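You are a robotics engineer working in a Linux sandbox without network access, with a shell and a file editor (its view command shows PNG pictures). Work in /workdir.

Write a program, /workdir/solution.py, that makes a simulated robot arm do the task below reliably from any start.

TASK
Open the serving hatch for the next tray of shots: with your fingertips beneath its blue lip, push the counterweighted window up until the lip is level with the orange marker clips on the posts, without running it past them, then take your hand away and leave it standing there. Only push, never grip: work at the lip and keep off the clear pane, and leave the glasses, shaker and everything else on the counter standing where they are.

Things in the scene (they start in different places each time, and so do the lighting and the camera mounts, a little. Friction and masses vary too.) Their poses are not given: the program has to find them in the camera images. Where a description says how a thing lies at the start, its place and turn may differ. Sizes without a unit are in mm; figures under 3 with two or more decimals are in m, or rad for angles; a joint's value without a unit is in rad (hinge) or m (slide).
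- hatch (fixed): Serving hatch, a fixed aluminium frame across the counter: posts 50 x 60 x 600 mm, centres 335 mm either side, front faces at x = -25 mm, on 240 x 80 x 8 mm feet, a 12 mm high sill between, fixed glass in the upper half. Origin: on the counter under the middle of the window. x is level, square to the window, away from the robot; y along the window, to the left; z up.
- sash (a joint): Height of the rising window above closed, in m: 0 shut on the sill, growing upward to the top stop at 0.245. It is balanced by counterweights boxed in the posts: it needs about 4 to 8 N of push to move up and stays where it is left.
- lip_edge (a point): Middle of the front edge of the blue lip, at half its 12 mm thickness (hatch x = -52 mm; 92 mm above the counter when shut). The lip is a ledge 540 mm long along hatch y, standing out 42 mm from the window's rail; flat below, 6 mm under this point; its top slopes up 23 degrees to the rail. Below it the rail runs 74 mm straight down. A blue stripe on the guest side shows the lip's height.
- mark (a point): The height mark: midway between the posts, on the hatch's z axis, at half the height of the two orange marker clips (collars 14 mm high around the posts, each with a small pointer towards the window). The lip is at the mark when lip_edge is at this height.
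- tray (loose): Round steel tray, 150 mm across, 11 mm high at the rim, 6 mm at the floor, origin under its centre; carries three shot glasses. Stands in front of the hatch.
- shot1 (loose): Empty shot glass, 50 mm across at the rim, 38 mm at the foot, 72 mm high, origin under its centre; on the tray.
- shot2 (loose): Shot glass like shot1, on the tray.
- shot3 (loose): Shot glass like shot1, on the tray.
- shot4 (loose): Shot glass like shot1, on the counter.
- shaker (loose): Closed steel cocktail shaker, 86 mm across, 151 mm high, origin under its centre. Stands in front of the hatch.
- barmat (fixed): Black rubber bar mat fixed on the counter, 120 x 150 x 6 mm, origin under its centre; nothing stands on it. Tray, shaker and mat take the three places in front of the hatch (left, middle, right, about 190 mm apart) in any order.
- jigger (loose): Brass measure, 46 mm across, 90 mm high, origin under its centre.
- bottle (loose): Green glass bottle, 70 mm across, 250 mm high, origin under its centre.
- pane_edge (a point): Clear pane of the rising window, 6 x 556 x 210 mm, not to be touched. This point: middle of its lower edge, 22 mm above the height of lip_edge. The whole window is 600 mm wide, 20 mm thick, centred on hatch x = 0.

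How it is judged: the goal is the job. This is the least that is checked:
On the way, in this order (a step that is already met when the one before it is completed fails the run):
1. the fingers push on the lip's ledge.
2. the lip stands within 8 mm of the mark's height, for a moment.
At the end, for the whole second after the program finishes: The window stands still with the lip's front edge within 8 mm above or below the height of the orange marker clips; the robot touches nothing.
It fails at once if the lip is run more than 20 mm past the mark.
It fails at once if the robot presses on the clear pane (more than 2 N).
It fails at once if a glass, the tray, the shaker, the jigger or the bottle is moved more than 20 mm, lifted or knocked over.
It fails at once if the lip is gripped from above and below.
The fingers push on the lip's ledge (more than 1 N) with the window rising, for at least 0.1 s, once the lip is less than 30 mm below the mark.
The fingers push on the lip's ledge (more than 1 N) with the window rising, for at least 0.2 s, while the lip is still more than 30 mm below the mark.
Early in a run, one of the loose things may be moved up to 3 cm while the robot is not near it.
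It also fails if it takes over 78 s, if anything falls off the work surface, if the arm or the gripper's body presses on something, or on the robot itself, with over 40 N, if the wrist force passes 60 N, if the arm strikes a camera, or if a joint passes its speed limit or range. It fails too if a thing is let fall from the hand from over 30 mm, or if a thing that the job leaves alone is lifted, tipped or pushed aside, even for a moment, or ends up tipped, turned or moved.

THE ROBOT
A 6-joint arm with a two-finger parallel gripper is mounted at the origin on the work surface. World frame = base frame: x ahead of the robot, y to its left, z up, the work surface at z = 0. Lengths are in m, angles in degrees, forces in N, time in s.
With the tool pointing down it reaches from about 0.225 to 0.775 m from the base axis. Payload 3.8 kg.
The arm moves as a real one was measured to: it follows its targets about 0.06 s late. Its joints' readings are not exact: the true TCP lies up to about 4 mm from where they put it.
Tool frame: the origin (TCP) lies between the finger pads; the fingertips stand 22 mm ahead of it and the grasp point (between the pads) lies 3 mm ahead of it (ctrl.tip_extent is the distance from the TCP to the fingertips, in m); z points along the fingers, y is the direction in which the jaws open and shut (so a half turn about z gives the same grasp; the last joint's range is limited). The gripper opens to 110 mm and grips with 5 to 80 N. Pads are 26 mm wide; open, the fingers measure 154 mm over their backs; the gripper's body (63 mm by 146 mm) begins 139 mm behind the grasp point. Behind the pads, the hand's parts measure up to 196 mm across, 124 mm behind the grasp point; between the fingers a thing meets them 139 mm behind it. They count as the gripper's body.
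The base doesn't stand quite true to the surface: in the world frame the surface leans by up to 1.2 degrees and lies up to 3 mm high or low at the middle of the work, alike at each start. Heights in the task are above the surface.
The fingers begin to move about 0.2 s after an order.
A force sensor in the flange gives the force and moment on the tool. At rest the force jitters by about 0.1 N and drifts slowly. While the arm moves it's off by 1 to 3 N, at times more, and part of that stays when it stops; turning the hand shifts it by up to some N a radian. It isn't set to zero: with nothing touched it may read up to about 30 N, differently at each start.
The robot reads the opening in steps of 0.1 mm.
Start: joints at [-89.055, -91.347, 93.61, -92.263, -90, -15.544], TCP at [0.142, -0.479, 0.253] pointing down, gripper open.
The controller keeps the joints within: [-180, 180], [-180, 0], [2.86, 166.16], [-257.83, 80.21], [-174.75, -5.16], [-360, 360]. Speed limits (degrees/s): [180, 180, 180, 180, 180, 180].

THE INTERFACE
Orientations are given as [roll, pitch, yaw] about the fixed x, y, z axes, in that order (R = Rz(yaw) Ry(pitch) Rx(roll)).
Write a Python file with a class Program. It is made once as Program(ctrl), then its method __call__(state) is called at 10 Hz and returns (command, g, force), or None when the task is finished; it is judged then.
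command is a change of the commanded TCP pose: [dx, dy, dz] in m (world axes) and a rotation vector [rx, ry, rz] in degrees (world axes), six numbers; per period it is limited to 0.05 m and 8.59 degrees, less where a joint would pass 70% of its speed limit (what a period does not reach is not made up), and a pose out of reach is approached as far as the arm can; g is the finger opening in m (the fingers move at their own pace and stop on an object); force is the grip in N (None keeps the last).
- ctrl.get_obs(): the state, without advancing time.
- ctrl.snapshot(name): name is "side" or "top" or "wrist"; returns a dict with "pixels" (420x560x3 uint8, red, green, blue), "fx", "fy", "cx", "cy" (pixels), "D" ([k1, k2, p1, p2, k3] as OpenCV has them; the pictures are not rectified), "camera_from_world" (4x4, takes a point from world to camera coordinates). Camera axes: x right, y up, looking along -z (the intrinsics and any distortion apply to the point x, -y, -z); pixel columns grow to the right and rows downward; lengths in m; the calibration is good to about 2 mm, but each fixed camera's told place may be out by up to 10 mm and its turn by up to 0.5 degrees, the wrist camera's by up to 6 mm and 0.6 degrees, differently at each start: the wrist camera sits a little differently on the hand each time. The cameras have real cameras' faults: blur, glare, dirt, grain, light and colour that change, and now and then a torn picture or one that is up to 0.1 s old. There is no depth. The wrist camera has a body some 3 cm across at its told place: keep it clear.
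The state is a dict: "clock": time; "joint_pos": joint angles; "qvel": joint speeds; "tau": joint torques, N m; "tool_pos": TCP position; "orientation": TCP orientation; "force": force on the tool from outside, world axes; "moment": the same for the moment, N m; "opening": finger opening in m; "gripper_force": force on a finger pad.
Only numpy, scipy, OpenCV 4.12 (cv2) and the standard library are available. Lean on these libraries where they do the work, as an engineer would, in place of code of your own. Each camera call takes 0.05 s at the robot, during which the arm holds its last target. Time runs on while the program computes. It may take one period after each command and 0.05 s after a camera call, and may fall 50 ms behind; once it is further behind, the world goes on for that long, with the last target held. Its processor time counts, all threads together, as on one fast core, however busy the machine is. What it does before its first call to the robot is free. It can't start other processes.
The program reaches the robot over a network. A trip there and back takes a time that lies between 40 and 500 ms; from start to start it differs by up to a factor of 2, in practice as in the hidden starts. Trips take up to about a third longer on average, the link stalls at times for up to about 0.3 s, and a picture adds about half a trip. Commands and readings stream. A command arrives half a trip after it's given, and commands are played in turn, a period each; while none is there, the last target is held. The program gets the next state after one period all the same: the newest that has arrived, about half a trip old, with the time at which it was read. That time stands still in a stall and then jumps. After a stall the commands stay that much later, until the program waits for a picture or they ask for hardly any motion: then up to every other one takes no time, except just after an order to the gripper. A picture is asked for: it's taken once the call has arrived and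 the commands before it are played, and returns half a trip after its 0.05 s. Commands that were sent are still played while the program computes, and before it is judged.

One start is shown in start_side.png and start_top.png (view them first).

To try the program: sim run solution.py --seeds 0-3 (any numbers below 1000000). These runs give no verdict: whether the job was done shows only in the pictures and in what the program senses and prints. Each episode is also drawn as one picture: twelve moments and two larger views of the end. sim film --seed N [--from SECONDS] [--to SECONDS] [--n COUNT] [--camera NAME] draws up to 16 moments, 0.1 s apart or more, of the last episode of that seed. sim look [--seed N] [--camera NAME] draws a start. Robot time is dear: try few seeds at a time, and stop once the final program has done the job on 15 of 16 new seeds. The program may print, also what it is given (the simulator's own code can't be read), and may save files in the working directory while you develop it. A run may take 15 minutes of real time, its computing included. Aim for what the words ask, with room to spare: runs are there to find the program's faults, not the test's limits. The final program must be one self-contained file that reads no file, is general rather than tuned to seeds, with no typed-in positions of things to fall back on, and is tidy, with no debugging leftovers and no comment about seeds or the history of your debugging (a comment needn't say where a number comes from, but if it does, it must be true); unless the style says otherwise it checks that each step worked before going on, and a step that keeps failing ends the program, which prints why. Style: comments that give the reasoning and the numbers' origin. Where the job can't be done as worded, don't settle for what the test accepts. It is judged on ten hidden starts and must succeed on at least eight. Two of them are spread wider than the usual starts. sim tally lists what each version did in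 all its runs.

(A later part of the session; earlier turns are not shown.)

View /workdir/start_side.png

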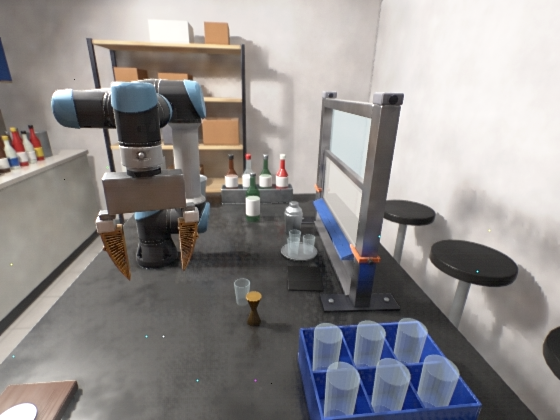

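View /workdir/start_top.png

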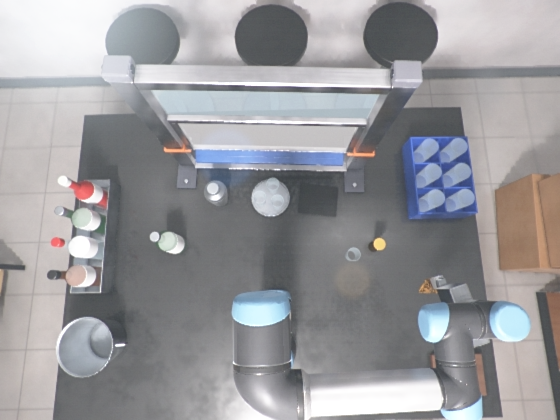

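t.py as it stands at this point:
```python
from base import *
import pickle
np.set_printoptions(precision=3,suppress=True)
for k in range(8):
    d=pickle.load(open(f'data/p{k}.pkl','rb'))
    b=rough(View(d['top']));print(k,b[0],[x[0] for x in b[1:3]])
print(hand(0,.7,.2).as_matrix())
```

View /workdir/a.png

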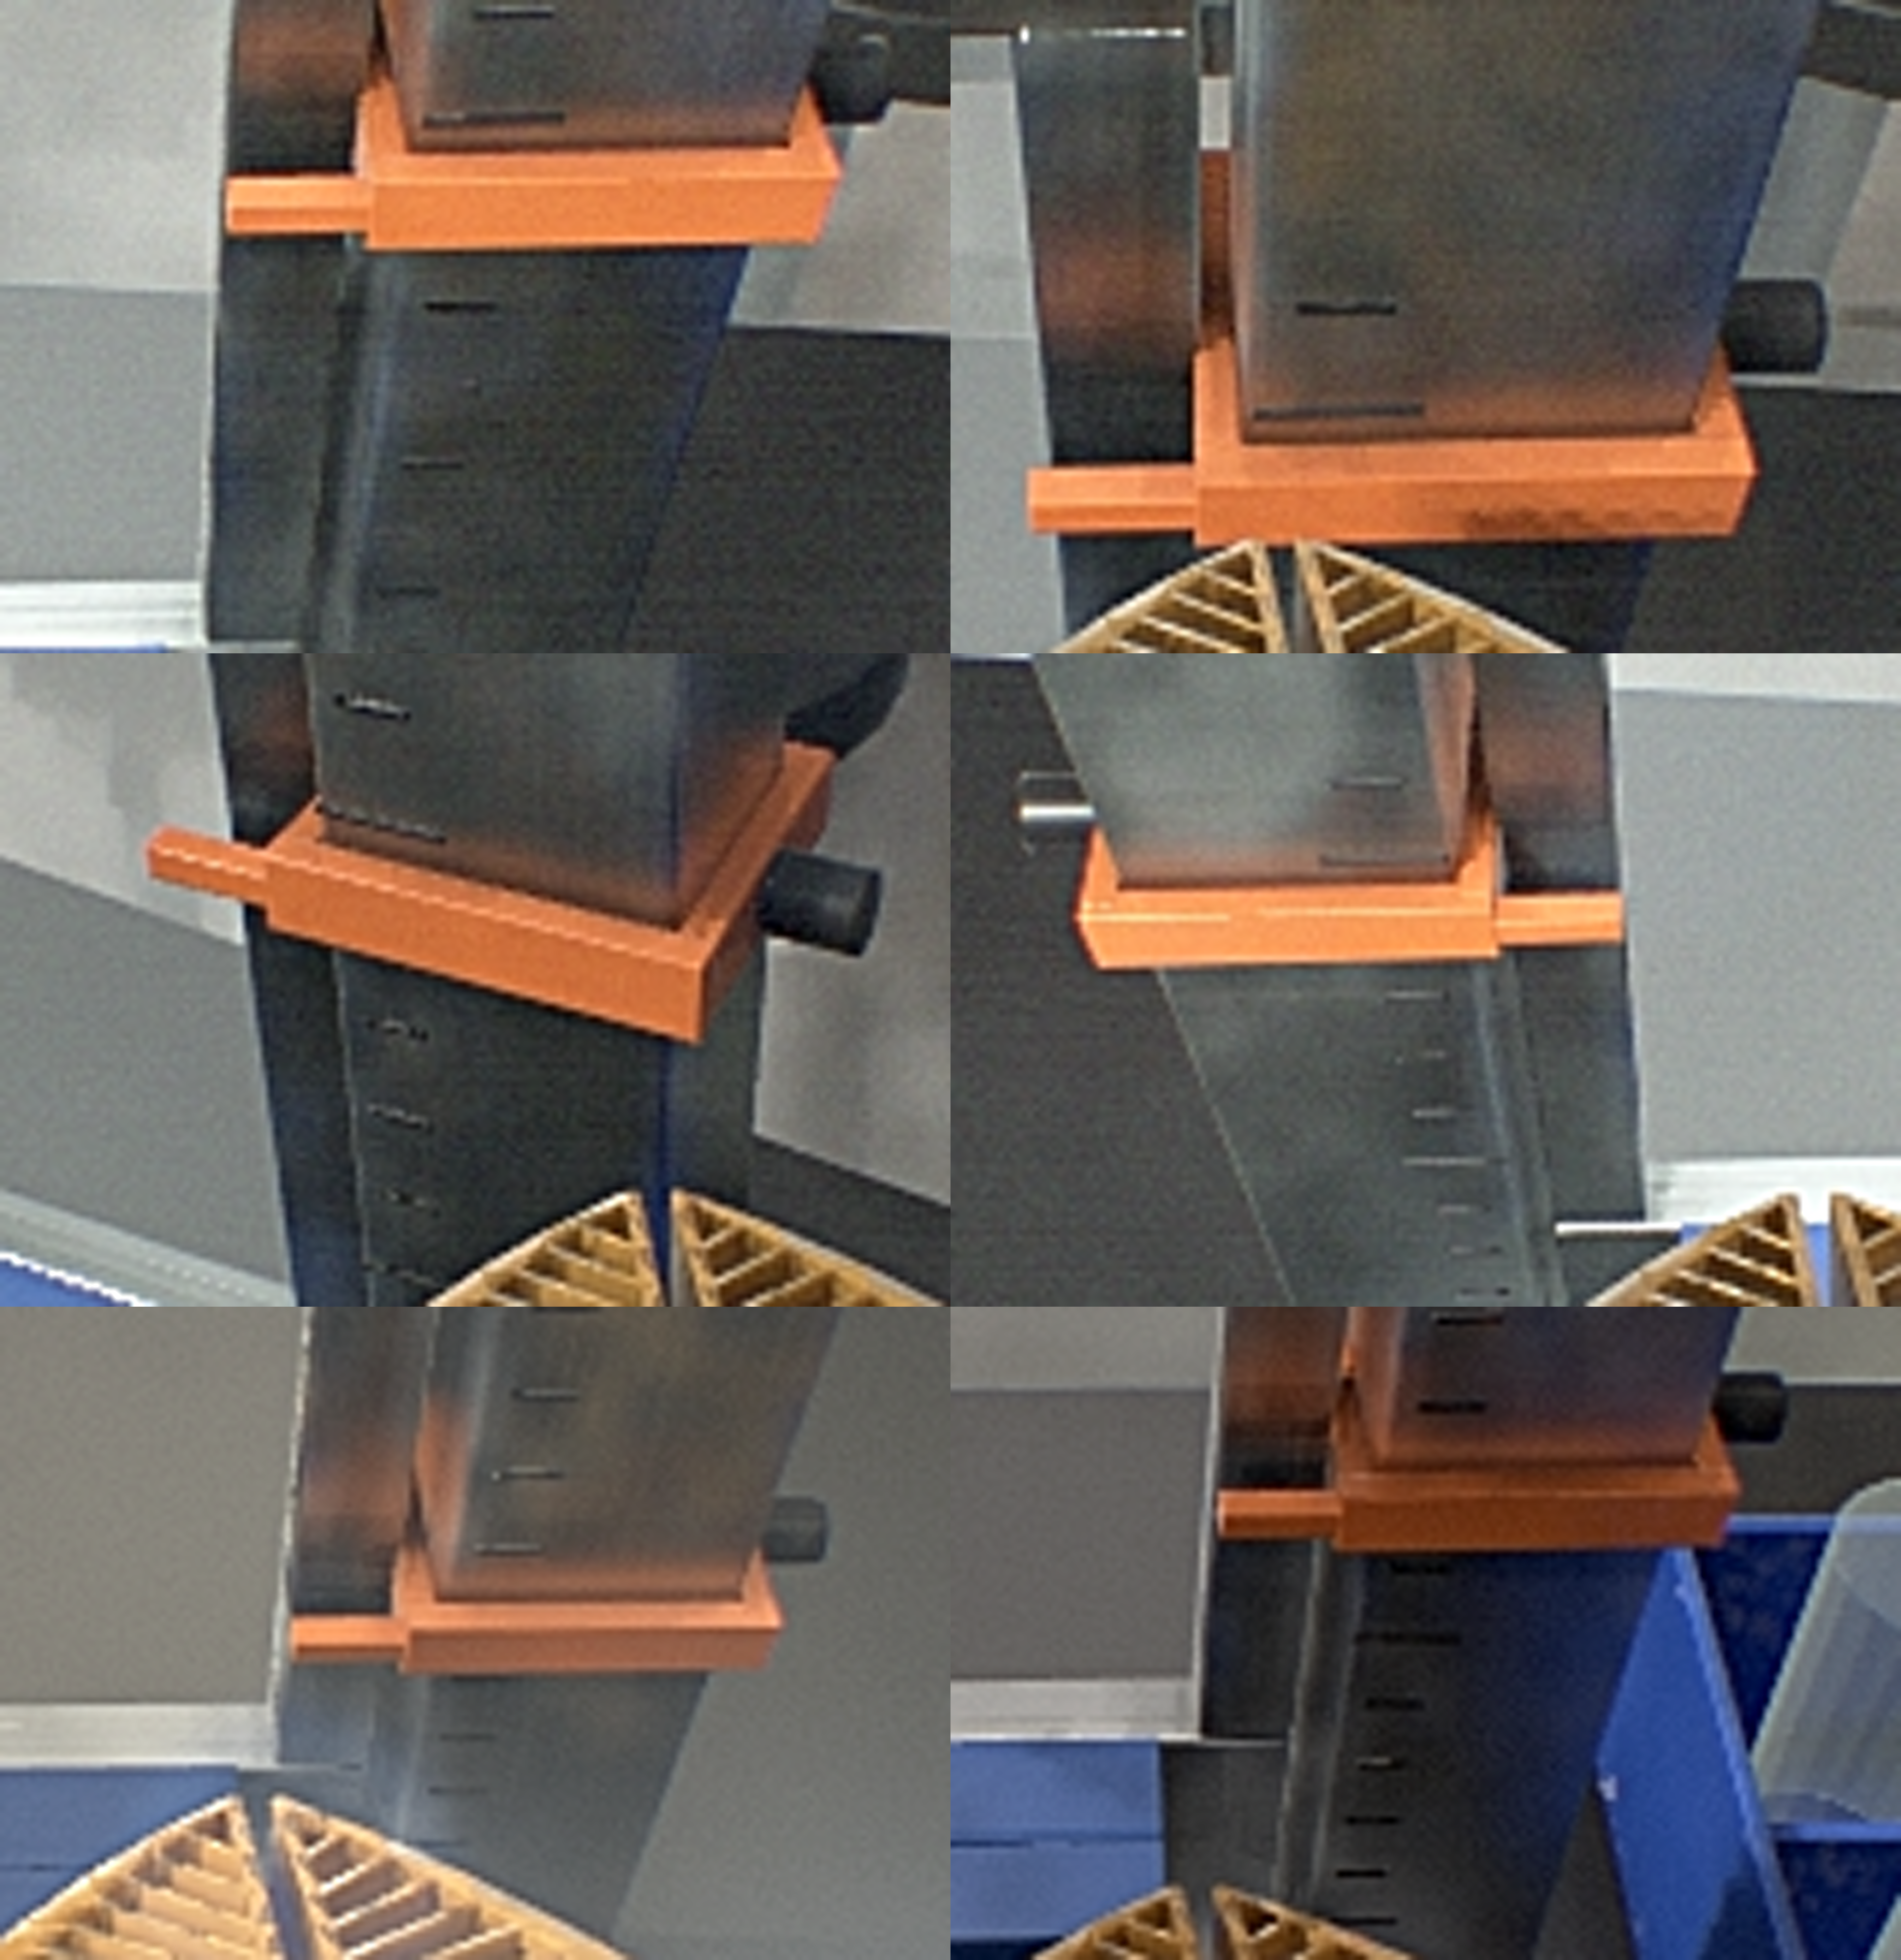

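```bash
cd /workdir; cat > solution.py <<'E'
"""Raise the serving hatch's window until its blue lip is level with the orange clips.

1. The top camera finds the hatch roughly; the wrist camera, from above, finds it well.
2. The tray, shaker and bottle are located, and a posture is chosen that reaches under the
   lip over the bar mat (the one place where nothing stands) with the whole arm clear of them.
3. The shut fingers go under the lip and push it up to a little short of the mark.
4. The hand backs off and sees lip and clip side by side in one picture. Their difference
   hardly depends on where the camera really is, so it is far better known than either height.
5. The push is repeated on the same line, higher by that difference, and checked by another look.

Lengths are in m and angles in rad. Sizes are the task's unless a comment says otherwise.
"""
import itertools
from typing import NamedTuple

import cv2
import numpy as np
from scipy import ndimage, optimize
from scipy.spatial.transform import Rotation

UP = np.array([0.0, 0.0, 1.0])
PERIOD = 0.1

# The hatch, in its own frame.
LIP_FRONT, LIP_BACK, LIP_END, LIP_HALF = -0.052, -0.010, 0.270, 0.006
LIP_RIDGE = LIP_HALF + (LIP_BACK - LIP_FRONT) * np.tan(np.radians(23))
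LIP_SHUT = 0.092
CLIP_HALF = 0.007
# The task leaves these out: they were measured in wrist pictures taken from several sides.
CLIP_FRONT, CLIP_INNER, CLIP_OUTER = -0.031, 0.299, 0.371
POINTER_BACK, POINTER_TIP, POINTER_HALF = -0.025, 0.275, 0.003
# The three places in front of the hatch; their x was measured in top pictures.
PLACES = np.array([[-0.15, -0.19], [-0.15, 0.0], [-0.15, 0.19]])

# The push.
PAD_HALF = 0.013
REACH_UNDER = 0.021   # half the ledge's depth: equal room before the rail and behind the edge
PASS_UNDER = 0.015    # gap on the way in; the wrist camera's errors add up to 8 mm at the tips
STAND_OFF = 0.025     # from the tips to the lip while the hand rises or sinks in front of it
RESERVE = 0.022       # the first push stops this short: the 8 mm makes 12 mm of height at 50 deg
LEVEL = 0.003         # near enough to stop; the task allows 8 mm
TOLERANCE = 0.008
PUSH_LIMIT = 25.0     # N; the window needs 4 to 8 N, up to 13 N on a finger sloping at 50 deg
TOUCH_LIMIT = 8.0     # N, where nothing should be touched; moving alone reads 1 to 3 N
LAST_PUSH_AT = 56.0   # s; a push and its check take under 20 s, and the run may take 78 s
CARRY_HEIGHT = 0.31   # of the TCP: the fingertips then clear the 250 mm bottle
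CARRY_PITCH = np.radians(65)  # steep, so that the wrist stays away from the robot's own base


class Failure(Exception):
    """A step that cannot be done or confirmed. The message says why."""


class Pose(NamedTuple):
    p: np.ndarray
    R: Rotation

    def shifted(self, step):
        return Pose(self.p + step, self.R)

    def towards(self, goal, shares):
        """Positions and rotations at the given shares of the straight way to goal."""
        turn = (goal.R * self.R.inv()).as_rotvec()
        return (self.p + np.outer(shares, goal.p - self.p),
                Rotation.from_rotvec(np.outer(shares, turn)) * self.R)


def tool_pose(state):
    return Pose(np.array(state["tool_pos"]),
                Rotation.from_euler("xyz", state["orientation"], degrees=True))


# ---------------------------------------------------------------------------- pictures

class View:
    """A white-balanced picture and its camera, in OpenCV's axes."""

    def __init__(self, shot, fingertips=None):
        self.K = np.array([[shot["fx"], 0, shot["cx"]], [0, shot["fy"], shot["cy"]], [0, 0, 1]])
        self.D = np.asarray(shot["D"], float)
        T = np.diag([1.0, -1, -1, 1]) @ shot["camera_from_world"]
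        self.R, self.t = T[:3, :3], T[:3, 3]
        self.place = -self.R.T @ self.t
        self.on_hand = fingertips is not None
        self.tips = self.pixels(fingertips) if self.on_hand else None

        # Most of the scene is grey, so the median tint of the mid tones is the light's.
        rgb = shot["pixels"].astype(np.float32)
        small = cv2.resize(rgb, None, fx=0.25, fy=0.25, interpolation=cv2.INTER_AREA) + 1
        mid = small[(small.mean(2) > 12) & (small.max(2) < 240)]
        if len(mid):
            rgb /= np.median(mid / mid.mean(1, keepdims=True), 0)
        r, g, b = cv2.split(cv2.GaussianBlur(rgb, (0, 0), 0.7))
        self.grey = (r + g + b) / 3
        self.blue = np.maximum(b - r, 0)
        self.orange = np.maximum(np.minimum(r - b, 3 * (r - g)), 0)
        self.green = np.clip((g - np.maximum(r, b)) / (g + 20), 0, 0.25)

    def local(self, points):
        return np.asarray(points) @ self.R.T + self.t

    def lens(self, local):
        """Pixels of points given in the camera's axes."""
        x, y = local[..., 0] / local[..., 2], local[..., 1] / local[..., 2]
        k1, k2, p1, p2, k3 = self.D
        # Written out because cv2.projectPoints always adds a Jacobian, which is slow on grids.
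        # The polynomial folds back far outside the picture, so its radius is capped there.
        rr = np.minimum(x * x + y * y, 1.3)
        radial = 1 + rr * (k1 + rr * (k2 + rr * k3))
        xy = np.stack([x * radial + 2 * p1 * x * y + p2 * (rr + 2 * x * x),
                       y * radial + 2 * p2 * x * y + p1 * (rr + 2 * y * y)], -1)
        return xy * np.diag(self.K)[:2] + self.K[:2, 2]

    def pixels(self, points):
        return self.lens(self.local(points))

    def rays(self, uv):
        xy = cv2.undistortPoints(np.asarray(uv, float).reshape(-1, 1, 2), self.K, self.D)[:, 0]
        return np.c_[xy, np.ones(len(xy))] @ self.R

    def shows(self, uv):
        """Which pixels lie in the picture and above the shut fingers' wedge-shaped outline."""
        u, v = uv[..., 0], uv[..., 1]
        rows, columns = self.grey.shape
        seen = (u > 4) & (u < columns - 5) & (v > 4) & (v < rows - 5)
        if self.on_hand:
            seen &= v < self.tips[1] - 8 + 0.4 * abs(u - self.tips[0])
        return seen


def sample(image, uv):
    return ndimage.map_coordinates(image, [uv[..., 1], uv[..., 0]], order=1, mode="nearest")


def grid(xs, ys):
    return np.stack(np.meshgrid(xs, ys), -1).reshape(-1, 2)


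def at_height(xy, z):
    return np.concatenate([xy, np.full(xy.shape[:-1] + (1,), z)], -1)


# ---------------------------------------------------------------------------- the hatch

def edge(start, end, outward, count):
    """Rows of (point, direction along the edge, direction out of the coloured part)."""
    start, end = np.array(start), np.array(end)
    shares = (np.arange(count) + 0.5) / count
    return np.array([[start + s * (end - start), (end - start) / count, outward] for s in shares])


def lip_outline():
    """The lip's outline as seen from the front and above; heights count from lip_edge."""
    e = LIP_END - 0.005
    return np.concatenate(
        [edge([LIP_FRONT, -e, -LIP_HALF], [LIP_FRONT, e, -LIP_HALF], [-1, 0, -1], 36),
         edge([LIP_BACK, -e, LIP_RIDGE], [LIP_BACK, e, LIP_RIDGE], [1, 0, 1], 36)]
        + [edge([LIP_FRONT, s * LIP_END, LIP_HALF], [LIP_BACK, s * LIP_END, LIP_RIDGE],
                [0, s, 0], 4) for s in (-1, 1)])


def clip_outline(side):
    """A clip's outline, heights from the mark. The post mirrors the collar's top: it's left out."""
    x, tip, inner = CLIP_FRONT, POINTER_TIP, CLIP_INNER
    rows = np.concatenate([
        edge([x, inner, -CLIP_HALF], [x, CLIP_OUTER - 0.003, -CLIP_HALF], [-1, 0, -1], 8),
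        edge([x, tip + 0.003, -POINTER_HALF], [x, inner - 0.003, -POINTER_HALF], [-1, 0, -1], 3),
        edge([POINTER_BACK, tip + 0.003, POINTER_HALF],
             [POINTER_BACK, inner - 0.003, POINTER_HALF], [1, 0, 1], 3),
        edge([x, tip, POINTER_HALF], [x + 0.002, tip, POINTER_HALF], [0, -1, 0], 2),
        edge([x, CLIP_OUTER, CLIP_HALF], [x + 0.004, CLIP_OUTER, CLIP_HALF], [0, 1, 0], 2)])
    return rows * [1, side, 1]


class Hatch:
    """A Gaussian estimate of the hatch, improved by one picture after another.

    State: x, y, the two leans, yaw, the mark's and the lip's heights, and the six errors of
    the wrist camera's mount, which all its pictures share.
    """
    MARK, LIP = 5, 6
    # Standard deviations (3 of place, 3 of turn): about half the limits that the task gives.
    MOUNT = np.repeat([0.003, 0.005], 3)
    FIXED_CAMERA = np.repeat([0.006, 0.005], 3)
    ARM = np.repeat([0.002, 0.002], 3)
    EDGE_PIXELS = 0.7

    def __init__(self, state, covariance):
        self.state, self.covariance = state, covariance
        self.R = Rotation.from_euler("xyz", state[2:5])
        self.origin = np.r_[state[:2], 0.0]
        self.mark, self.lip = state[self.MARK], state[self.LIP]

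    def world(self, points):
        return np.asarray(points) @ self.R.as_matrix().T + self.origin

    def local(self, points):
        return (points - self.origin) @ self.R.as_matrix()

    def hand(self, pitch, swing=0.0):
        """The hand facing the window, camera uppermost, jaws level, dipped by pitch.

        Swing turns it in the plane of the fingers' upper sides, so they still meet the lip flat.
        """
        return self.R * Rotation.from_euler("YX", [np.pi / 2 + pitch, -swing])

    def with_lip_near(self, height):
        """The estimate after a push: all that was known of the lip's height is forgotten."""
        state, covariance = self.state.copy(), self.covariance.copy()
        state[self.LIP] = height
        covariance[self.LIP, :] = covariance[:, self.LIP] = 0
        covariance[self.LIP, self.LIP] = 0.05 ** 2
        return Hatch(state, covariance)

    @classmethod
    def spotted_in(cls, top):
        """A first guess: the two orange spots, a clip spacing apart, with a blue bar between."""
        spots = cv2.GaussianBlur(top.orange, (0, 0), 3.5) - cv2.GaussianBlur(top.orange, (0, 0), 9)
        v, u = np.nonzero((spots == ndimage.maximum_filter(spots, 25)) & (spots > 3))
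        strongest = np.argsort(-spots[v, u])[:30]
        v, u = v[strongest], u[strongest]
        rays = top.rays(np.c_[u, v]) if len(u) else np.ones((0, 3))
        rays /= -rays[:, 2:]
        bar = at_height(grid(np.arange(-0.12, 0.03, 0.01), np.linspace(-0.25, 0.25, 15)), 0.11)
        spread = np.r_[0.04, 0.03, 0.012, 0.012, 0.05, 0.06, 0.03, cls.MOUNT]
        best, best_score = None, 3.0
        for i, j in itertools.permutations(range(len(u)), 2):
            across = rays[i] - rays[j]
            depth = (POINTER_TIP + CLIP_OUTER) / np.linalg.norm(across)
            mark, yaw = top.place[2] - depth, np.arctan2(-across[0], across[1])
            # The window's travel bounds the mark; the spots' centres leave it some cm in doubt.
            if not (0.05 < mark < 0.45 and abs(yaw) < np.pi / 4):
                continue
            middle = top.place + depth * (rays[i] + rays[j]) / 2
            xy = middle[:2] - CLIP_FRONT * np.array([np.cos(yaw), np.sin(yaw)])
            guess = cls(np.r_[xy, 0, 0, yaw, mark, LIP_SHUT, np.zeros(6)], np.diag(spread ** 2))
            blue = np.median(sample(top.blue, top.pixels(guess.world(bar))).reshape(15, -1), 0)
            score = np.cbrt(spots[v[i], u[i]] * spots[v[j], u[j]] * (blue[4:] - blue[:-4]).max())
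            if score > best_score:
                best, best_score = guess, score
        if best is None:
            raise Failure("the top camera shows no pair of orange clips with a blue lip between")
        return best

    def seen_in(self, view, search, clips=(-1, 1)):
        """The estimate after fitting the lip's and the named clips' outlines to a picture.

        search is how far, in pixels, the outlines may lie from where they are expected.
        """
        parts = [("lip", lip_outline(), self.LIP, view.blue)]
        parts += [("clip", clip_outline(side), self.MARK, view.orange) for side in clips]
        n = len(self.state)
        prior = np.r_[self.state, np.zeros(6)]
        whiten = np.diag(np.r_[np.zeros(n), 1 / (self.ARM if view.on_hand else self.FIXED_CAMERA)])
        whiten[:n, :n] = np.linalg.inv(np.linalg.cholesky(self.covariance))

        def project(x, points, height):
            lifted = points + x[height][..., None] * UP
            world = Rotation.from_euler("xyz", x[2:5]).apply(lifted) + np.r_[x[:2], 0]
            error = x[n:] + x[n - 6:n] * view.on_hand
            return view.lens(Rotation.from_rotvec(error[3:]).apply(view.local(world)) + error[:3])

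        def misfit(x):
            off = np.sum((project(x, points, heights) - found) * normals, 1) / self.EDGE_PIXELS
            # A Cauchy loss on the edges alone: glare and reflections give some false ones.
            return np.r_[np.sign(off) * np.sqrt(4 * np.log1p(off ** 2 / 4)), whiten @ (x - prior)]

        x = prior
        for shift, band in ((search, 4), (5, 3), (0, 2.5)):
            matches = []
            for name, outline, height, colour in parts:
                point, along, outward = outline.transpose(1, 0, 2)
                uv, ahead, outside = (project(x, point + step, np.array(height))
                                      for step in (0, along, 0.002 * outward))
                seen = view.shows(uv)
                if seen.sum() < 6:
                    raise Failure(f"the {name} is out of the picture")
                keep, pixel, normal = find_edges(colour, uv[seen], (ahead - uv)[seen],
                                                 (outside - uv)[seen], shift, band)
                if keep.sum() < 0.35 * seen.sum():
                    raise Failure(f"the {name}'s outline cannot be made out")
                matches.append((point[seen][keep], np.full(keep.sum(), height),
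                                pixel[keep], normal[keep]))
            points, heights, found, normals = map(np.concatenate, zip(*matches))
            fit = optimize.least_squares(misfit, x, x_scale=0.003, ftol=1e-4, max_nfev=20)
            x = fit.x

        agrees = abs(fit.fun[:len(points)]) < 2
        if min(agrees[heights == h].mean() for h in set(heights)) < 0.6:
            raise Failure("the hatch's shape does not fit the picture")
        if abs(fit.fun[len(points):]).max() > 6:
            raise Failure("the picture puts the hatch somewhere else than the ones before")
        # Neighbouring edge points err together, so they count for a quarter in the covariance.
        weights = np.where(np.arange(len(fit.fun)) < len(points), 0.25, 1.0)
        return Hatch(x[:n], np.linalg.inv(fit.jac.T @ (weights[:, None] * fit.jac))[:n, :n])


def find_edges(colour, uv, along, outward, shift, band):
    """Find where colour falls off near an expected outline: (which, pixels, normals)."""
    normal = along[:, ::-1] * [1, -1] / np.linalg.norm(along, axis=1, keepdims=True)
    normal *= np.sign(np.sum(normal * outward, 1, keepdims=True))

    # First slide the outline as a whole, which a stray edge cannot mislead. The root keeps
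    # a few very strong edges from outvoting many weaker ones.
    shifts = grid(*[np.arange(-shift, shift + 1)] * 2)
    moved = uv + shifts[:, None]
    step = sample(colour, moved - 1.5 * normal) - sample(colour, moved + 1.5 * normal)
    uv = moved[np.argmax(np.sum(np.sign(step) * np.sqrt(abs(step)), 1))]

    # Then take each point's steepest fall across the edge, averaged along it against grain.
    across = np.arange(-band - 1, band + 1.01, 0.25)
    spread = np.linspace(-0.4, 0.4, 5)[:, None, None, None]
    strips = uv[:, None] + across[:, None] * normal[:, None] + spread * along[:, None]
    fall = -ndimage.gaussian_filter1d(sample(colour, strips).mean(0), 2.0, order=1, mode="nearest")
    peak, strength = fall.argmax(1), 4 * fall.max(1)
    keep = (abs(across[peak]) <= band) & (strength > max(2.0, 0.25 * np.percentile(strength, 75)))
    return keep, uv + across[peak, None] * normal, normal


# ---------------------------------------------------------------------------- the counter

def disc_contrast(views, hatch, centres, radius, height):
    """How much brighter than its surroundings a level disc at each centre is, in all views."""
    angles = np.linspace(0, 2 * np.pi, 20, endpoint=False)
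    ring = np.c_[np.cos(angles), np.sin(angles)]
    total = 0
    for view in views:
        inside, outside = (view.pixels(hatch.world(at_height(centres[:, None] + r * ring, height)))
                           for r in (radius - 0.009, radius + 0.009))
        step = np.log((sample(view.grey, inside) + 20) / (sample(view.grey, outside) + 20))
        # The lower third counts: a disc stands out all round, a mere edge on one side only.
        total = total + np.percentile(step, 33, axis=1)
    return total / len(views)


def find_places(views, hatch):
    """Where tray, shaker and mat are, in the hatch's frame.

    The black mat can vanish against the dark counter, so it is the place that the two
    bright steel things leave over.
    """
    near = grid(*[np.arange(-0.048, 0.049, 0.006)] * 2)
    free, found = list(range(len(PLACES))), []
    # The shaker is known by its cap, whose radius was measured in the pictures.
    for name, radius, height in (("tray", 0.075, 0.008), ("shaker", 0.023, 0.151)):
        contrast = np.array([disc_contrast(views, hatch, PLACES[i] + near, radius, height)
                             for i in free])
        second, first = np.argsort(contrast.max(1))[-2:]
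        if contrast[first].max() < max(0.08, 1.5 * contrast[second].max()):
            raise Failure(f"cannot tell in which place the {name} stands")
        found.append(PLACES[free.pop(first)] + near[contrast[first].argmax()])
    return found[0], found[1], PLACES[free[0]]


def find_bottle(side, others, hatch):
    """The bottle's world x, y: where green stands upright before the hatch in all views.

    Its label leaves glass showing at the foot and from the shoulder up (heights measured in
    the pictures). Seen from above the foot is hidden, and glare can bleach the rest.
    """
    spots = hatch.world(at_height(grid(np.arange(-0.55, -0.08, 0.006),
                                       np.arange(-0.7, 0.7, 0.006)), 0))[:, :2]

    def green(view, heights):
        blurred = cv2.GaussianBlur(view.green, (0, 0), 1.5)
        pixels = [view.pixels(at_height(spots, z)) for z in heights]
        return np.mean([sample(blurred, uv) * view.shows(uv) for uv in pixels], 0)

    from_side = np.sqrt(green(side, (0.15, 0.17, 0.19, 0.21)) * green(side, (0.0, 0.01)))
    score = from_side * (0.03 + sum(green(view, (0.14, 0.16)) for view in others))
    best = score.argmax()
    if from_side[best] < 0.03:
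        raise Failure("cannot find the bottle")
    return spots[best]


# ---------------------------------------------------------------------------- the arm

class Arm:
    """The arm as a chain of spheres, in the elbow-up posture that the joint limits allow.

    The lengths are a UR5e's, which reproduce the start pose that the task gives.
    """
    SHOULDER, UPPER, FORE, OFFSET, WRIST, TO_TCP = 0.1625, 0.425, 0.3922, 0.1333, 0.0997, 0.3186
    LINK = 0.045
    # x, y, z, radius in the tool frame: shut fingers, their carriers, body, camera, last link.
    HAND = np.array([[0, 0, 0.008, 0.016], [0, 0, -0.02, 0.02], [0, 0, -0.05, 0.027],
                     [0, 0, -0.08, 0.036], [0, -0.025, -0.115, 0.032], [0, 0.025, -0.115, 0.032]]
                    + [[0, y, z, 0.043] for y in (-0.05, 0, 0.05) for z in (-0.155, -0.19)]
                    + [[-0.069, 0.018, -0.199, 0.025]]
                    + [[0, 0, z, 0.045] for z in (-0.24, -0.28, -0.32, -0.34)])

    def __init__(self, positions, rotations):
        R = rotations.as_matrix()
        pointing = R[:, :, 2]
        centre = positions - self.TO_TCP * pointing
        self.axis_distance = np.hypot(centre[:, 0], centre[:, 1])
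        q1 = (np.arctan2(centre[:, 1], centre[:, 0])
              - np.arcsin(np.minimum(self.OFFSET / self.axis_distance, 1)))
        out = np.c_[np.cos(q1), np.sin(q1), 0 * q1]
        left = np.cross(UP, out)
        link = np.cross(pointing, left)
        link /= np.linalg.norm(link, axis=1, keepdims=True)
        joint4 = centre - self.WRIST * link
        r, h = np.sum(joint4 * out, 1), joint4[:, 2] - self.SHOULDER
        q3 = np.arccos(np.clip((r * r + h * h - self.UPPER ** 2 - self.FORE ** 2)
                               / (2 * self.UPPER * self.FORE), -1, 1))
        q2 = -np.arctan2(h, r) - np.arctan2(self.FORE * np.sin(q3),
                                            self.UPPER + self.FORE * np.cos(q3))
        q4 = -np.pi / 2 - np.arctan2(link[:, 2], np.sum(link * out, 1)) - q2 - q3
        q5 = -np.arccos(np.sum(pointing * left, 1))
        self.joints = np.c_[q1, q2, q3, q4, q5]

        shoulder = self.SHOULDER * UP + 0 * out
        elbow = shoulder + self.UPPER * (np.cos(q2)[:, None] * out - np.sin(q2)[:, None] * UP)
        fore_end = joint4 - self.OFFSET * left
        self.wrist = np.concatenate(
            [positions[:, None] + self.HAND[:, :3] @ R.transpose(0, 2, 1),
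             line(centre, joint4, 3), line(joint4, fore_end - 0.02 * left, 5)], 1)
        self.spheres = np.concatenate([self.wrist, line(fore_end, elbow, 8)], 1)
        self.radii = np.full(self.spheres.shape[1], self.LINK)
        self.radii[:len(self.HAND)] = self.HAND[:, 3]
        beside = self.OFFSET * left
        self.trunk = np.concatenate([line(0 * out, shoulder, 4),
                                     line(shoulder, shoulder + 1.2 * beside, 4),
                                     line(shoulder + beside, elbow + beside, 9)], 1)

    def own_room(self):
        """Per pose, the wrist's distance from the 60 mm thick trunk and from the arm's limits."""
        gaps = np.linalg.norm(self.wrist[:, :, None] - self.trunk[:, None], axis=3).min(2)
        gap = (gaps - self.radii[:gaps.shape[1]]).min(1) - 0.06
        # The wrist cannot get within OFFSET of the base axis, and the elbow stops at 166 deg.
        return np.minimum.reduce([gap, self.axis_distance - self.OFFSET - 0.02,
                                  self.FORE * (np.radians(166) - self.joints[:, 2])])


def line(starts, ends, count):
    return np.linspace(starts, ends, count, axis=1)


class Counter:
    """What stands on the counter, as upright cylinders, and the room a path has among them."""
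    DOUBT = 0.04        # a thing may be moved 30 mm after it was seen, and is seen to 10 mm
    SMALL_THINGS = 0.09  # the jigger's height; it and the fourth glass may be anywhere off the mat

    def __init__(self, hatch, tray, shaker, mat, bottle):
        self.hatch, self.mat = hatch, mat
        tray, shaker = hatch.world(at_height(np.array([tray, shaker]), 0))[:, :2]
        self.things = [(tray, 0.075, 0.078), (shaker, 0.043, 0.151), (bottle, 0.035, 0.25)]

    def room(self, path):
        """The least distance from the arm to anything but the hatch's window along path."""
        steps = [a.towards(b, np.linspace(0, 1, 7)) for a, b in zip(path, path[1:])]
        arm = Arm(np.concatenate([p for p, _ in steps]),
                  Rotation.concatenate([R for _, R in steps]))
        gaps = []
        for xy, radius, height in self.things:
            beside = np.linalg.norm(arm.spheres[..., :2] - xy, axis=2) - radius - self.DOUBT
            above = arm.spheres[..., 2] - height
            gaps.append(np.hypot(np.maximum(beside, 0), np.maximum(above, 0))
                        + np.minimum(np.maximum(beside, above), 0))
        x, y, z = self.hatch.local(arm.spheres).transpose(2, 0, 1)
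        over_mat = (x > self.mat[0] - 0.06) & (abs(y - self.mat[1]) < 0.075)
        gaps.append(np.where(over_mat, np.inf, z - self.SMALL_THINGS))
        # The frame's posts, with the clips around them.
        gaps.append(np.hypot(np.maximum(CLIP_FRONT - x, 0), np.maximum(POINTER_TIP - abs(y), 0)))
        return min((np.min(gaps, 0) - arm.radii).min(), arm.own_room().min())

    def choose(self, options, what):
        """From (cost, path, choice) take the cheapest with 20 mm of room, else the roomiest."""
        best, best_room = None, -np.inf
        for _, path, choice in sorted(options, key=lambda option: option[0]):
            room = self.room(path)
            if room > best_room + 0.001:
                best, best_room = choice, room
            if room > 0.02:
                break
        # A thing moved by less than the whole DOUBT, or another way, still leaves room.
        if best_room < -self.DOUBT / 2:
            raise Failure(f"the arm has no room to {what}")
        return best


class Lane(NamedTuple):
    """Where along the lip the fingers push, and how the hand is turned to do so."""
    y: float
    pitch: float
    swing: float

    def touching(self, hatch, lip, tip_extent):
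        """The pose in which the fingers' upper sides touch the edge of a lip at that height."""
        R = hatch.hand(self.pitch, self.swing)
        tip = hatch.world([LIP_FRONT + REACH_UNDER, self.y,
                           lip - LIP_HALF - REACH_UNDER * np.tan(self.pitch)])
        return Pose(tip - R.apply([-PAD_HALF, 0, tip_extent]), R)

    def way_in(self, hatch, touching):
        """Poses leading to touching: on high, in front of the lip, and just beneath it."""
        beneath = touching.shifted(-PASS_UNDER / np.cos(self.pitch) * UP)
        back = (REACH_UNDER + STAND_OFF) / np.cos(self.pitch)
        front = beneath.shifted(hatch.hand(self.pitch).apply([0, 0, -back]))
        return [carry_pose(hatch, self.y), front, beneath]


def carry_pose(hatch, y):
    """High above everything on the counter, the tips some 60 mm in front of the lip."""
    return Pose(hatch.world([-0.13, y, CARRY_HEIGHT]), hatch.hand(CARRY_PITCH))


# ---------------------------------------------------------------------------- the job

class Program:
    """Runs the job as a generator, which yields one command per period."""

    def __init__(self, ctrl):
        self.ctrl = ctrl
        self.state = self.target = self.camera_on_tool = None
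        self.job = self.open_hatch()

    def __call__(self, state):
        self.state = state
        try:
            # The fingers stay all but shut, as one blade with nothing between them.
            return next(self.job), 0.004, 10.0
        except StopIteration:
            return None
        except Failure as reason:
            print(f"Stopped: {reason}.")
            return None

    def open_hatch(self):
        self.target = tool_pose(self.state)
        hatch, counter = yield from self.survey()
        lane = self.choose_lane(hatch, counter)
        gauge = self.choose_gauge_pose(hatch, counter)

        # A last look from just in front of the lip fixes the line that all pushes follow.
        high, front, _ = lane.way_in(hatch, self.touching(lane, hatch, hatch.lip))
        yield from self.move(high)
        yield from self.move(front, 0.15)
        hatch = yield from self.retry(lambda: hatch.seen_in(self.look(), 20, clips=()))
        start = self.touching(lane, hatch, hatch.lip)
        gap = hatch.mark - hatch.lip
        rise = gap - min(RESERVE, gap / 2)

        while True:
            end = start.shifted(hatch.R.apply(rise * UP))
            yield from self.push(lane, hatch, start, end)
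            yield from self.move(carry_pose(hatch, -CLIP_INNER))
            yield from self.move(gauge)
            before, gap = gap, (yield from self.measure_gap(hatch, gap - rise))
            print(f"{self.state['clock']:.1f} s: the lip is {gap * 1000:.1f} mm below the mark.")
            if before - gap < rise / 2 - LEVEL:
                raise Failure("the window did not rise with the fingers")
            if gap < LEVEL or self.state["clock"] > LAST_PUSH_AT:
                break
            start, rise = end, gap
            yield from self.move(carry_pose(hatch, -CLIP_INNER))
            yield from self.move(high)
        if abs(gap) > TOLERANCE:
            raise Failure("the lip is not level with the clips")
        print("The hatch stands open at the mark and the hand is clear.")

    # -- looking

    def look(self):
        shot = self.ctrl.snapshot("wrist")
        # A picture waits for all commands, so this is the moment to see that the arm obeyed.
        pose = tool_pose(self.ctrl.get_obs())
        if np.linalg.norm(pose.p - self.target.p) > 0.01:
            raise Failure("the arm is not where it was sent")
        return View(shot, pose.p + pose.R.apply([-PAD_HALF, 0, self.ctrl.tip_extent]))

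    def retry(self, attempt):
        """Let the arm come to rest, then try up to four times: a picture may be torn or old."""
        for tries_left in (3, 2, 1, 0):
            yield from self.wait(3)
            try:
                return attempt()
            except Failure:
                if not tries_left:
                    raise

    def camera_pose(self, hatch, place, R):
        """The tool pose that puts the wrist camera at a place given in the hatch's frame."""
        return Pose(hatch.world(place) - R.apply(self.camera_on_tool), R)

    def survey(self):
        """Find the hatch and the things in front of it."""
        def from_afar():
            top, side = View(self.ctrl.snapshot("top")), View(self.ctrl.snapshot("side"))
            hatch = Hatch.spotted_in(top).seen_in(top, 10)
            find_bottle(side, [top], hatch)
            return top, side, hatch

        def from_above():
            wrist = self.look()
            better = hatch.seen_in(wrist, 25)
            return better, Counter(better, *find_places([top, wrist], better),
                                   find_bottle(side, [top, wrist], better))

        top, side, hatch = yield from self.retry(from_afar)
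        camera = View(self.ctrl.snapshot("wrist")).place
        self.camera_on_tool = self.target.R.inv().apply(camera - self.target.p)

        # The camera is tilted 12 deg on the hand, so at 78 deg it looks straight down. From
        # 0.45 m over the clips it sees them both, and the three places ahead of the fingers.
        overview = self.camera_pose(hatch, [-0.22, 0, hatch.mark + 0.45],
                                    hatch.hand(np.radians(78)))
        yield from self.move(self.target.shifted((CARRY_HEIGHT - self.target.p[2]) * UP))
        yield from self.move(overview)
        return (yield from self.retry(from_above))

    def measure_gap(self, hatch, expected):
        """How far the lip is below the mark, as soon as two pictures agree within 1.5 mm."""
        hatch = hatch.with_lip_near(hatch.mark - expected)
        gaps = []
        for _ in range(4):
            seen = yield from self.retry(lambda: hatch.seen_in(self.look(), 30, clips=(-1,)))
            gap = seen.mark - seen.lip
            for earlier in gaps:
                if abs(gap - earlier) < 0.0015:
                    return (gap + earlier) / 2
            gaps.append(gap)
        raise Failure("the pictures disagree about the lip's height")

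    # -- planning

    def touching(self, lane, hatch, lip):
        return lane.touching(hatch, lip, self.ctrl.tip_extent)

    def choose_lane(self, hatch, counter):
        """The flattest, straightest way over the mat to the lip that has room.

        The flatter the fingers, the more nearly upward they push; but flatter than 35 deg the
        wrist, which hangs below the hand's axis, comes down among the glasses.
        """
        options = []
        for aside, pitch, swing in itertools.product(
                (0, -0.025, 0.025, -0.05, 0.05), (35, 40, 45, 50), range(-40, 41, 10)):
            lane = Lane(counter.mat[1] + aside, np.radians(pitch), np.radians(swing))
            low, high = (lane.way_in(hatch, self.touching(lane, hatch, lip))
                         for lip in (hatch.lip, hatch.mark))
            options.append((pitch + 0.4 * abs(swing) + 100 * abs(aside), low + high[::-1], lane))
        return counter.choose(options, "reach under the lip")

    def choose_gauge_pose(self, hatch, counter):
        """A close, low view of the right-hand clip and the lip's end, away from the bottle.

        The hand dips as steeply as the line of sight, which puts the clip 12 deg above the
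        picture's middle, clear of the fingers. From 0.3 m a pixel is about 1 mm.
        """
        options = []
        for pitch, distance, swing in itertools.product(
                (35, 42, 50, 58), (0.30, 0.35, 0.40), (0, 10, 20)):
            R = hatch.hand(np.radians(pitch), np.radians(swing))
            sight = (hatch.R.inv() * R).apply(distance * UP)
            pose = self.camera_pose(hatch, [CLIP_FRONT, -CLIP_INNER, hatch.mark] - sight, R)
            options.append((pitch + 100 * distance + 0.5 * swing,
                            [carry_pose(hatch, -CLIP_INNER), pose], pose))
        return counter.choose(options, "look at the clip")

    # -- moving

    def wait(self, periods):
        for _ in range(periods):
            yield np.zeros(6)

    def move(self, goal, speed=0.22, limit=None):
        """Go straight to goal at a mean speed, easing in and out.

        With a limit, stop and return False if the force changes by more than that.
        """
        origin = self.target
        step, turn = goal.p - origin.p, (goal.R * origin.R.inv()).as_rotvec(degrees=True)
        joints = Arm(*origin.towards(goal, np.linspace(0, 1, 11))).joints
        # Easing peaks at 1.5 times the mean, so 65 deg/s stays below the 126 deg/s at which
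        # the controller would drop part of a command.
        seconds = max(np.linalg.norm(step) / speed, np.linalg.norm(turn) / 45,
                      10 * np.degrees(abs(np.diff(joints, axis=0)).max()) / 65)
        t = np.linspace(0, 1, int(seconds / PERIOD) + 4)
        shares = t * t * (3 - 2 * t)
        unloaded = np.array(self.state["force"])
        for done, share in zip(shares, np.diff(shares)):
            if limit and np.linalg.norm(self.state["force"] - unloaded) > limit:
                positions, rotations = origin.towards(goal, [done])
                self.target = Pose(positions[0], rotations[0])
                return False
            yield np.r_[step, turn] * share
        self.target = goal
        return True

    def push(self, lane, hatch, start, end):
        """Go under the lip, which start touches, push it up to end, and withdraw on high."""
        _, front, beneath = lane.way_in(hatch, start)
        yield from self.move(front, 0.15)
        if not (yield from self.move(beneath, 0.04, TOUCH_LIMIT)):
            yield from self.move(front, 0.08)
            raise Failure("the fingers struck something on the way under the lip")
        # Slowly enough that the window does not coast on, and slower still near the mark.
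        far = np.linalg.norm(end.p - start.p) > 2 * RESERVE
        risen = yield from self.move(end, 0.04 if far else 0.02, PUSH_LIMIT)
        yield from self.wait(2)
        # Down first, then out: sliding out along the lip's edge could drag the window.
        for pose, speed in zip(lane.way_in(hatch, self.target)[::-1], (0.05, 0.08, 0.2)):
            yield from self.move(pose, speed)
        if not risen:
            raise Failure("the window resists far more than its counterweights explain")
E
cat > t.py <<'E'
from solution import *
import pickle,glob,time
np.set_printoptions(precision=4,suppress=True,linewidth=170)
for k in range(8):
    d=pickle.load(open(f'data/p{k}.pkl','rb'));t=time.process_time()
    top,side=View(d['top']),View(d['side'])
    try:
        h0=Hatch.spotted_in(top);h=h0.seen_in(top,10)
        print(k,h0.state[:7],h.state[:7],np.sqrt(np.diag(h.covariance))[:7])
        print('   ',find_places([top],h),find_bottle(side,[top],h),time.process_time()-t)
    except Failure as e: print(k,h0.state[:7],e)
st=d['st'];p=tool_pose(st);print(np.degrees(Arm(*p.towards(p,[0])).joints),st['joint_pos'])
for f in sorted(glob.glob('d2/*')):
    d=pickle.load(open(f,'rb'));top=View(d['top']);h=Hatch.spotted_in(top).seen_in(top,10);print(h.state[:7])
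    for i,c in [(3,(-1,1)),(0,(-1,)),(4,(1,)),(1,(-1,)),(2,(-1,))]:
        p=tool_pose(d['st'][i]);v=View(d['w'][i],p.p+p.R.apply([-.013,0,.022]));t=time.process_time()
        try: h=h.seen_in(v,25,c);print(i,h.state,v.tips,time.process_time()-t)
        except Failure as e: print(i,e)
    print(np.degrees(Arm(*p.towards(p,[0])).joints),d['st'][i]['joint_pos'])
E
python3 t.py
```

```text
0 [ 0.6743  0.0914  0.      0.     -0.09    0.2048  0.092 ] [ 0.6633  0.0792  0.0027 -0.0262 -0.0934  0.2013  0.1063] [0.0086 0.0086 0.0114 0.0112 0.0067 0.0079 0.0085]
    (array([-0.15 , -0.196]), array([-0.144,  0.19 ]), array([-0.15,  0.  ])) [0.4213 0.369 ] 0.33808910700000006
1 [ 0.6528 -0.0937  0.      0.      0.026   0.2647  0.092 ] [ 0.6524 -0.1135 -0.0112 -0.0144  0.0238  0.2384  0.1252] [0.0086 0.0086 0.0112 0.0109 0.0066 0.0078 0.0084]
    (array([-0.15, -0.  ]), array([-0.156,  0.19 ]), array([-0.15, -0.19])) [0.4224 0.3092] 0.36351860300000016
2 [0.6957 0.0072 0.     0.     0.1049 0.2252 0.092 ] [ 0.666   0.0062 -0.01   -0.0208  0.1069  0.2789  0.1033] [0.0087 0.0086 0.0109 0.0108 0.0069 0.0079 0.0099]
    (array([-0.168,  0.196]), array([-0.15 , -0.012]), array([-0.15, -0.19])) [0.4301 0.3691] 0.2922474989999997
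3 [ 0.6017 -0.0625  0.      0.     -0.1168  0.229   0.092 ] [ 0.5853 -0.0597  0.0017 -0.0122 -0.1181  0.2585  0.1206] [0.0085 0.0084 0.011  0.0104 0.0063 0.0075 0.0088]
    (array([-0.168, -0.19 ]), array([-0.15 , -0.012]), array([-0.15,  0.19])) [0.4187 0.4031] 0.30402725099999994
4 [ 0.6783  0.0664  0.      0.     -0.1031  0.3518  0.092 ] [ 0.7052  0.0768  0.0026 -0.02   -0.1053  0.27    0.1173] [0.0086 0.0086 0.0106 0.0106 0.0069 0.0077 0.0087]
    (array([-0.15 , -0.178]), array([-0.144, -0.006]), array([-0.15,  0.19])) [0.3913 0.3413] 0.25821359499999996
5 [ 0.6658  0.115   0.      0.     -0.0542  0.2526  0.092 ] [ 0.6703  0.1331 -0.0002 -0.0332 -0.0536  0.2219  0.0724] [0.0086 0.0086 0.0111 0.0114 0.0068 0.008  0.0105]
    (array([-0.156,  0.006]), array([-0.132, -0.178]), array([-0.15,  0.19])) [0.3509 0.4106] 0.3258650919999999
6 [ 0.5931 -0.0552  0.      0.     -0.0164  0.2948  0.092 ] [ 0.5923 -0.0726 -0.0101 -0.0142 -0.0225  0.2678  0.1264] [0.0085 0.0085 0.0107 0.01   0.0062 0.0075 0.0084]
    (array([-0.162,  0.178]), array([-0.132, -0.19 ]), array([-0.15,  0.  ])) [0.3934 0.33  ] 0.2899972359999996
7 [ 0.633   0.0506  0.      0.     -0.0552  0.2426  0.092 ] [ 0.6493  0.0621  0.0043 -0.03   -0.0549  0.1646  0.1231] [0.0086 0.0086 0.0118 0.0118 0.0068 0.0079 0.0082]
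    (array([-0.15,  0.19]), array([-0.144,  0.006]), array([-0.15, -0.19])) [0.3924 0.3787] 0.23408902499999984
[[-88.973  -91.305   93.5982 -92.2962 -89.9988]] [-89.0562 -91.3457  93.6098 -92.2671 -89.9988 -15.5462]
[ 0.6524 -0.1135 -0.0112 -0.0144  0.0238  0.2384  0.1252]
3 [ 0.6601 -0.1125 -0.0183 -0.0562  0.0255  0.2346  0.1139 -0.0001  0.0011  0.0012  0.0093  0.0004 -0.0034] [310.0478 224.1515] 0.3719788599999996
0 [ 0.6598 -0.1136 -0.0131 -0.0578  0.0287  0.234   0.1135  0.0001  0.0013  0.001   0.01   -0.0015 -0.0053] [309.9979 224.2025] 0.19242556299999958
4 [ 0.6657 -0.1141 -0.0168 -0.0775  0.0239  0.2331  0.1073  0.0001  0.0017  0.0016  0.0144 -0.0036 -0.0068] [310.0343 224.1899] 0.18648567100000069
1 [ 0.6638 -0.1154 -0.0115 -0.0665  0.0272  0.2323  0.1078  0.0004  0.0013  0.0015  0.0119 -0.0078 -0.0094] [309.9949 224.2078] 0.12629339599999945
2 [ 0.6738 -0.1092 -0.0159 -0.0954  0.0219  0.2328  0.1018  0.0025  0.0034  0.0025  0.0109  0.0025 -0.011 ] [310.0279 224.1792] 0.2402170210000003
[[-78.48   -64.6375  69.9572 -71.6398 -33.0862]] [ -78.591   -64.6503   69.9465  -71.4604  -33.1309 -117.8088]
[ 0.6633  0.0792  0.0027 -0.0262 -0.0934  0.2013  0.1063]
3 [ 0.6594  0.0742 -0.0232 -0.0471 -0.101   0.1945  0.0975  0.0002  0.0016  0.0011  0.0032  0.0051 -0.0021] [310.0633 224.1684] 0.2616740540000002
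0 [ 0.6601  0.0728 -0.0131 -0.0486 -0.0963  0.1929  0.0949  0.0005  0.0022  0.001   0.0033  0.0048 -0.0037] [310.0641 224.1868] 0.16935759500000014
4 [ 0.6636  0.0702 -0.0114 -0.0632 -0.0954  0.1915  0.0896  0.0007  0.0026  0.0015  0.0065 -0.0029 -0.0044] [310.0463 224.1472] 0.14462385399999977
1 the clip is out of the picture
2 the clip is out of the picture
[[-76.5449 -96.3766 110.6569 -93.9126 -30.5465]] [ -76.7181  -96.4377  110.6576  -93.5638  -30.5781 -102.3321]
[ 0.666   0.0062 -0.01   -0.0208  0.1069  0.2789  0.1033]
3 the clip is out of the picture
0 [ 0.6726 -0.0046 -0.009  -0.0209  0.1158  0.2806  0.1045  0.0015 -0.0008  0.0003 -0.     -0.0004 -0.0053] [310.046  224.1804] 0.18012405599999948
4 [ 0.6739 -0.0035 -0.0101 -0.0175  0.1134  0.2804  0.1059  0.0014 -0.0011  0.0001 -0.0003  0.0005 -0.0091] [310.02   224.1946] 0.1691471480000004
1 [ 0.6733 -0.0045 -0.0088 -0.0141  0.1136  0.2798  0.1053  0.0015 -0.0012  0.0001 -0.0018 -0.0007 -0.0103] [310.0322 224.1865] 0.18683365500000004
2 [ 0.673  -0.0047 -0.0076 -0.0119  0.1132  0.2784  0.104   0.0009 -0.0012 -0.0001 -0.0017 -0.0004 -0.0107] [310.0201 224.1669] 0.18839871499999994
[[-68.3714 -66.7294  74.8548 -82.2142 -31.3284]] [ -68.4854  -66.7569   74.8638  -82.0157  -31.3598 -108.6644]
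```

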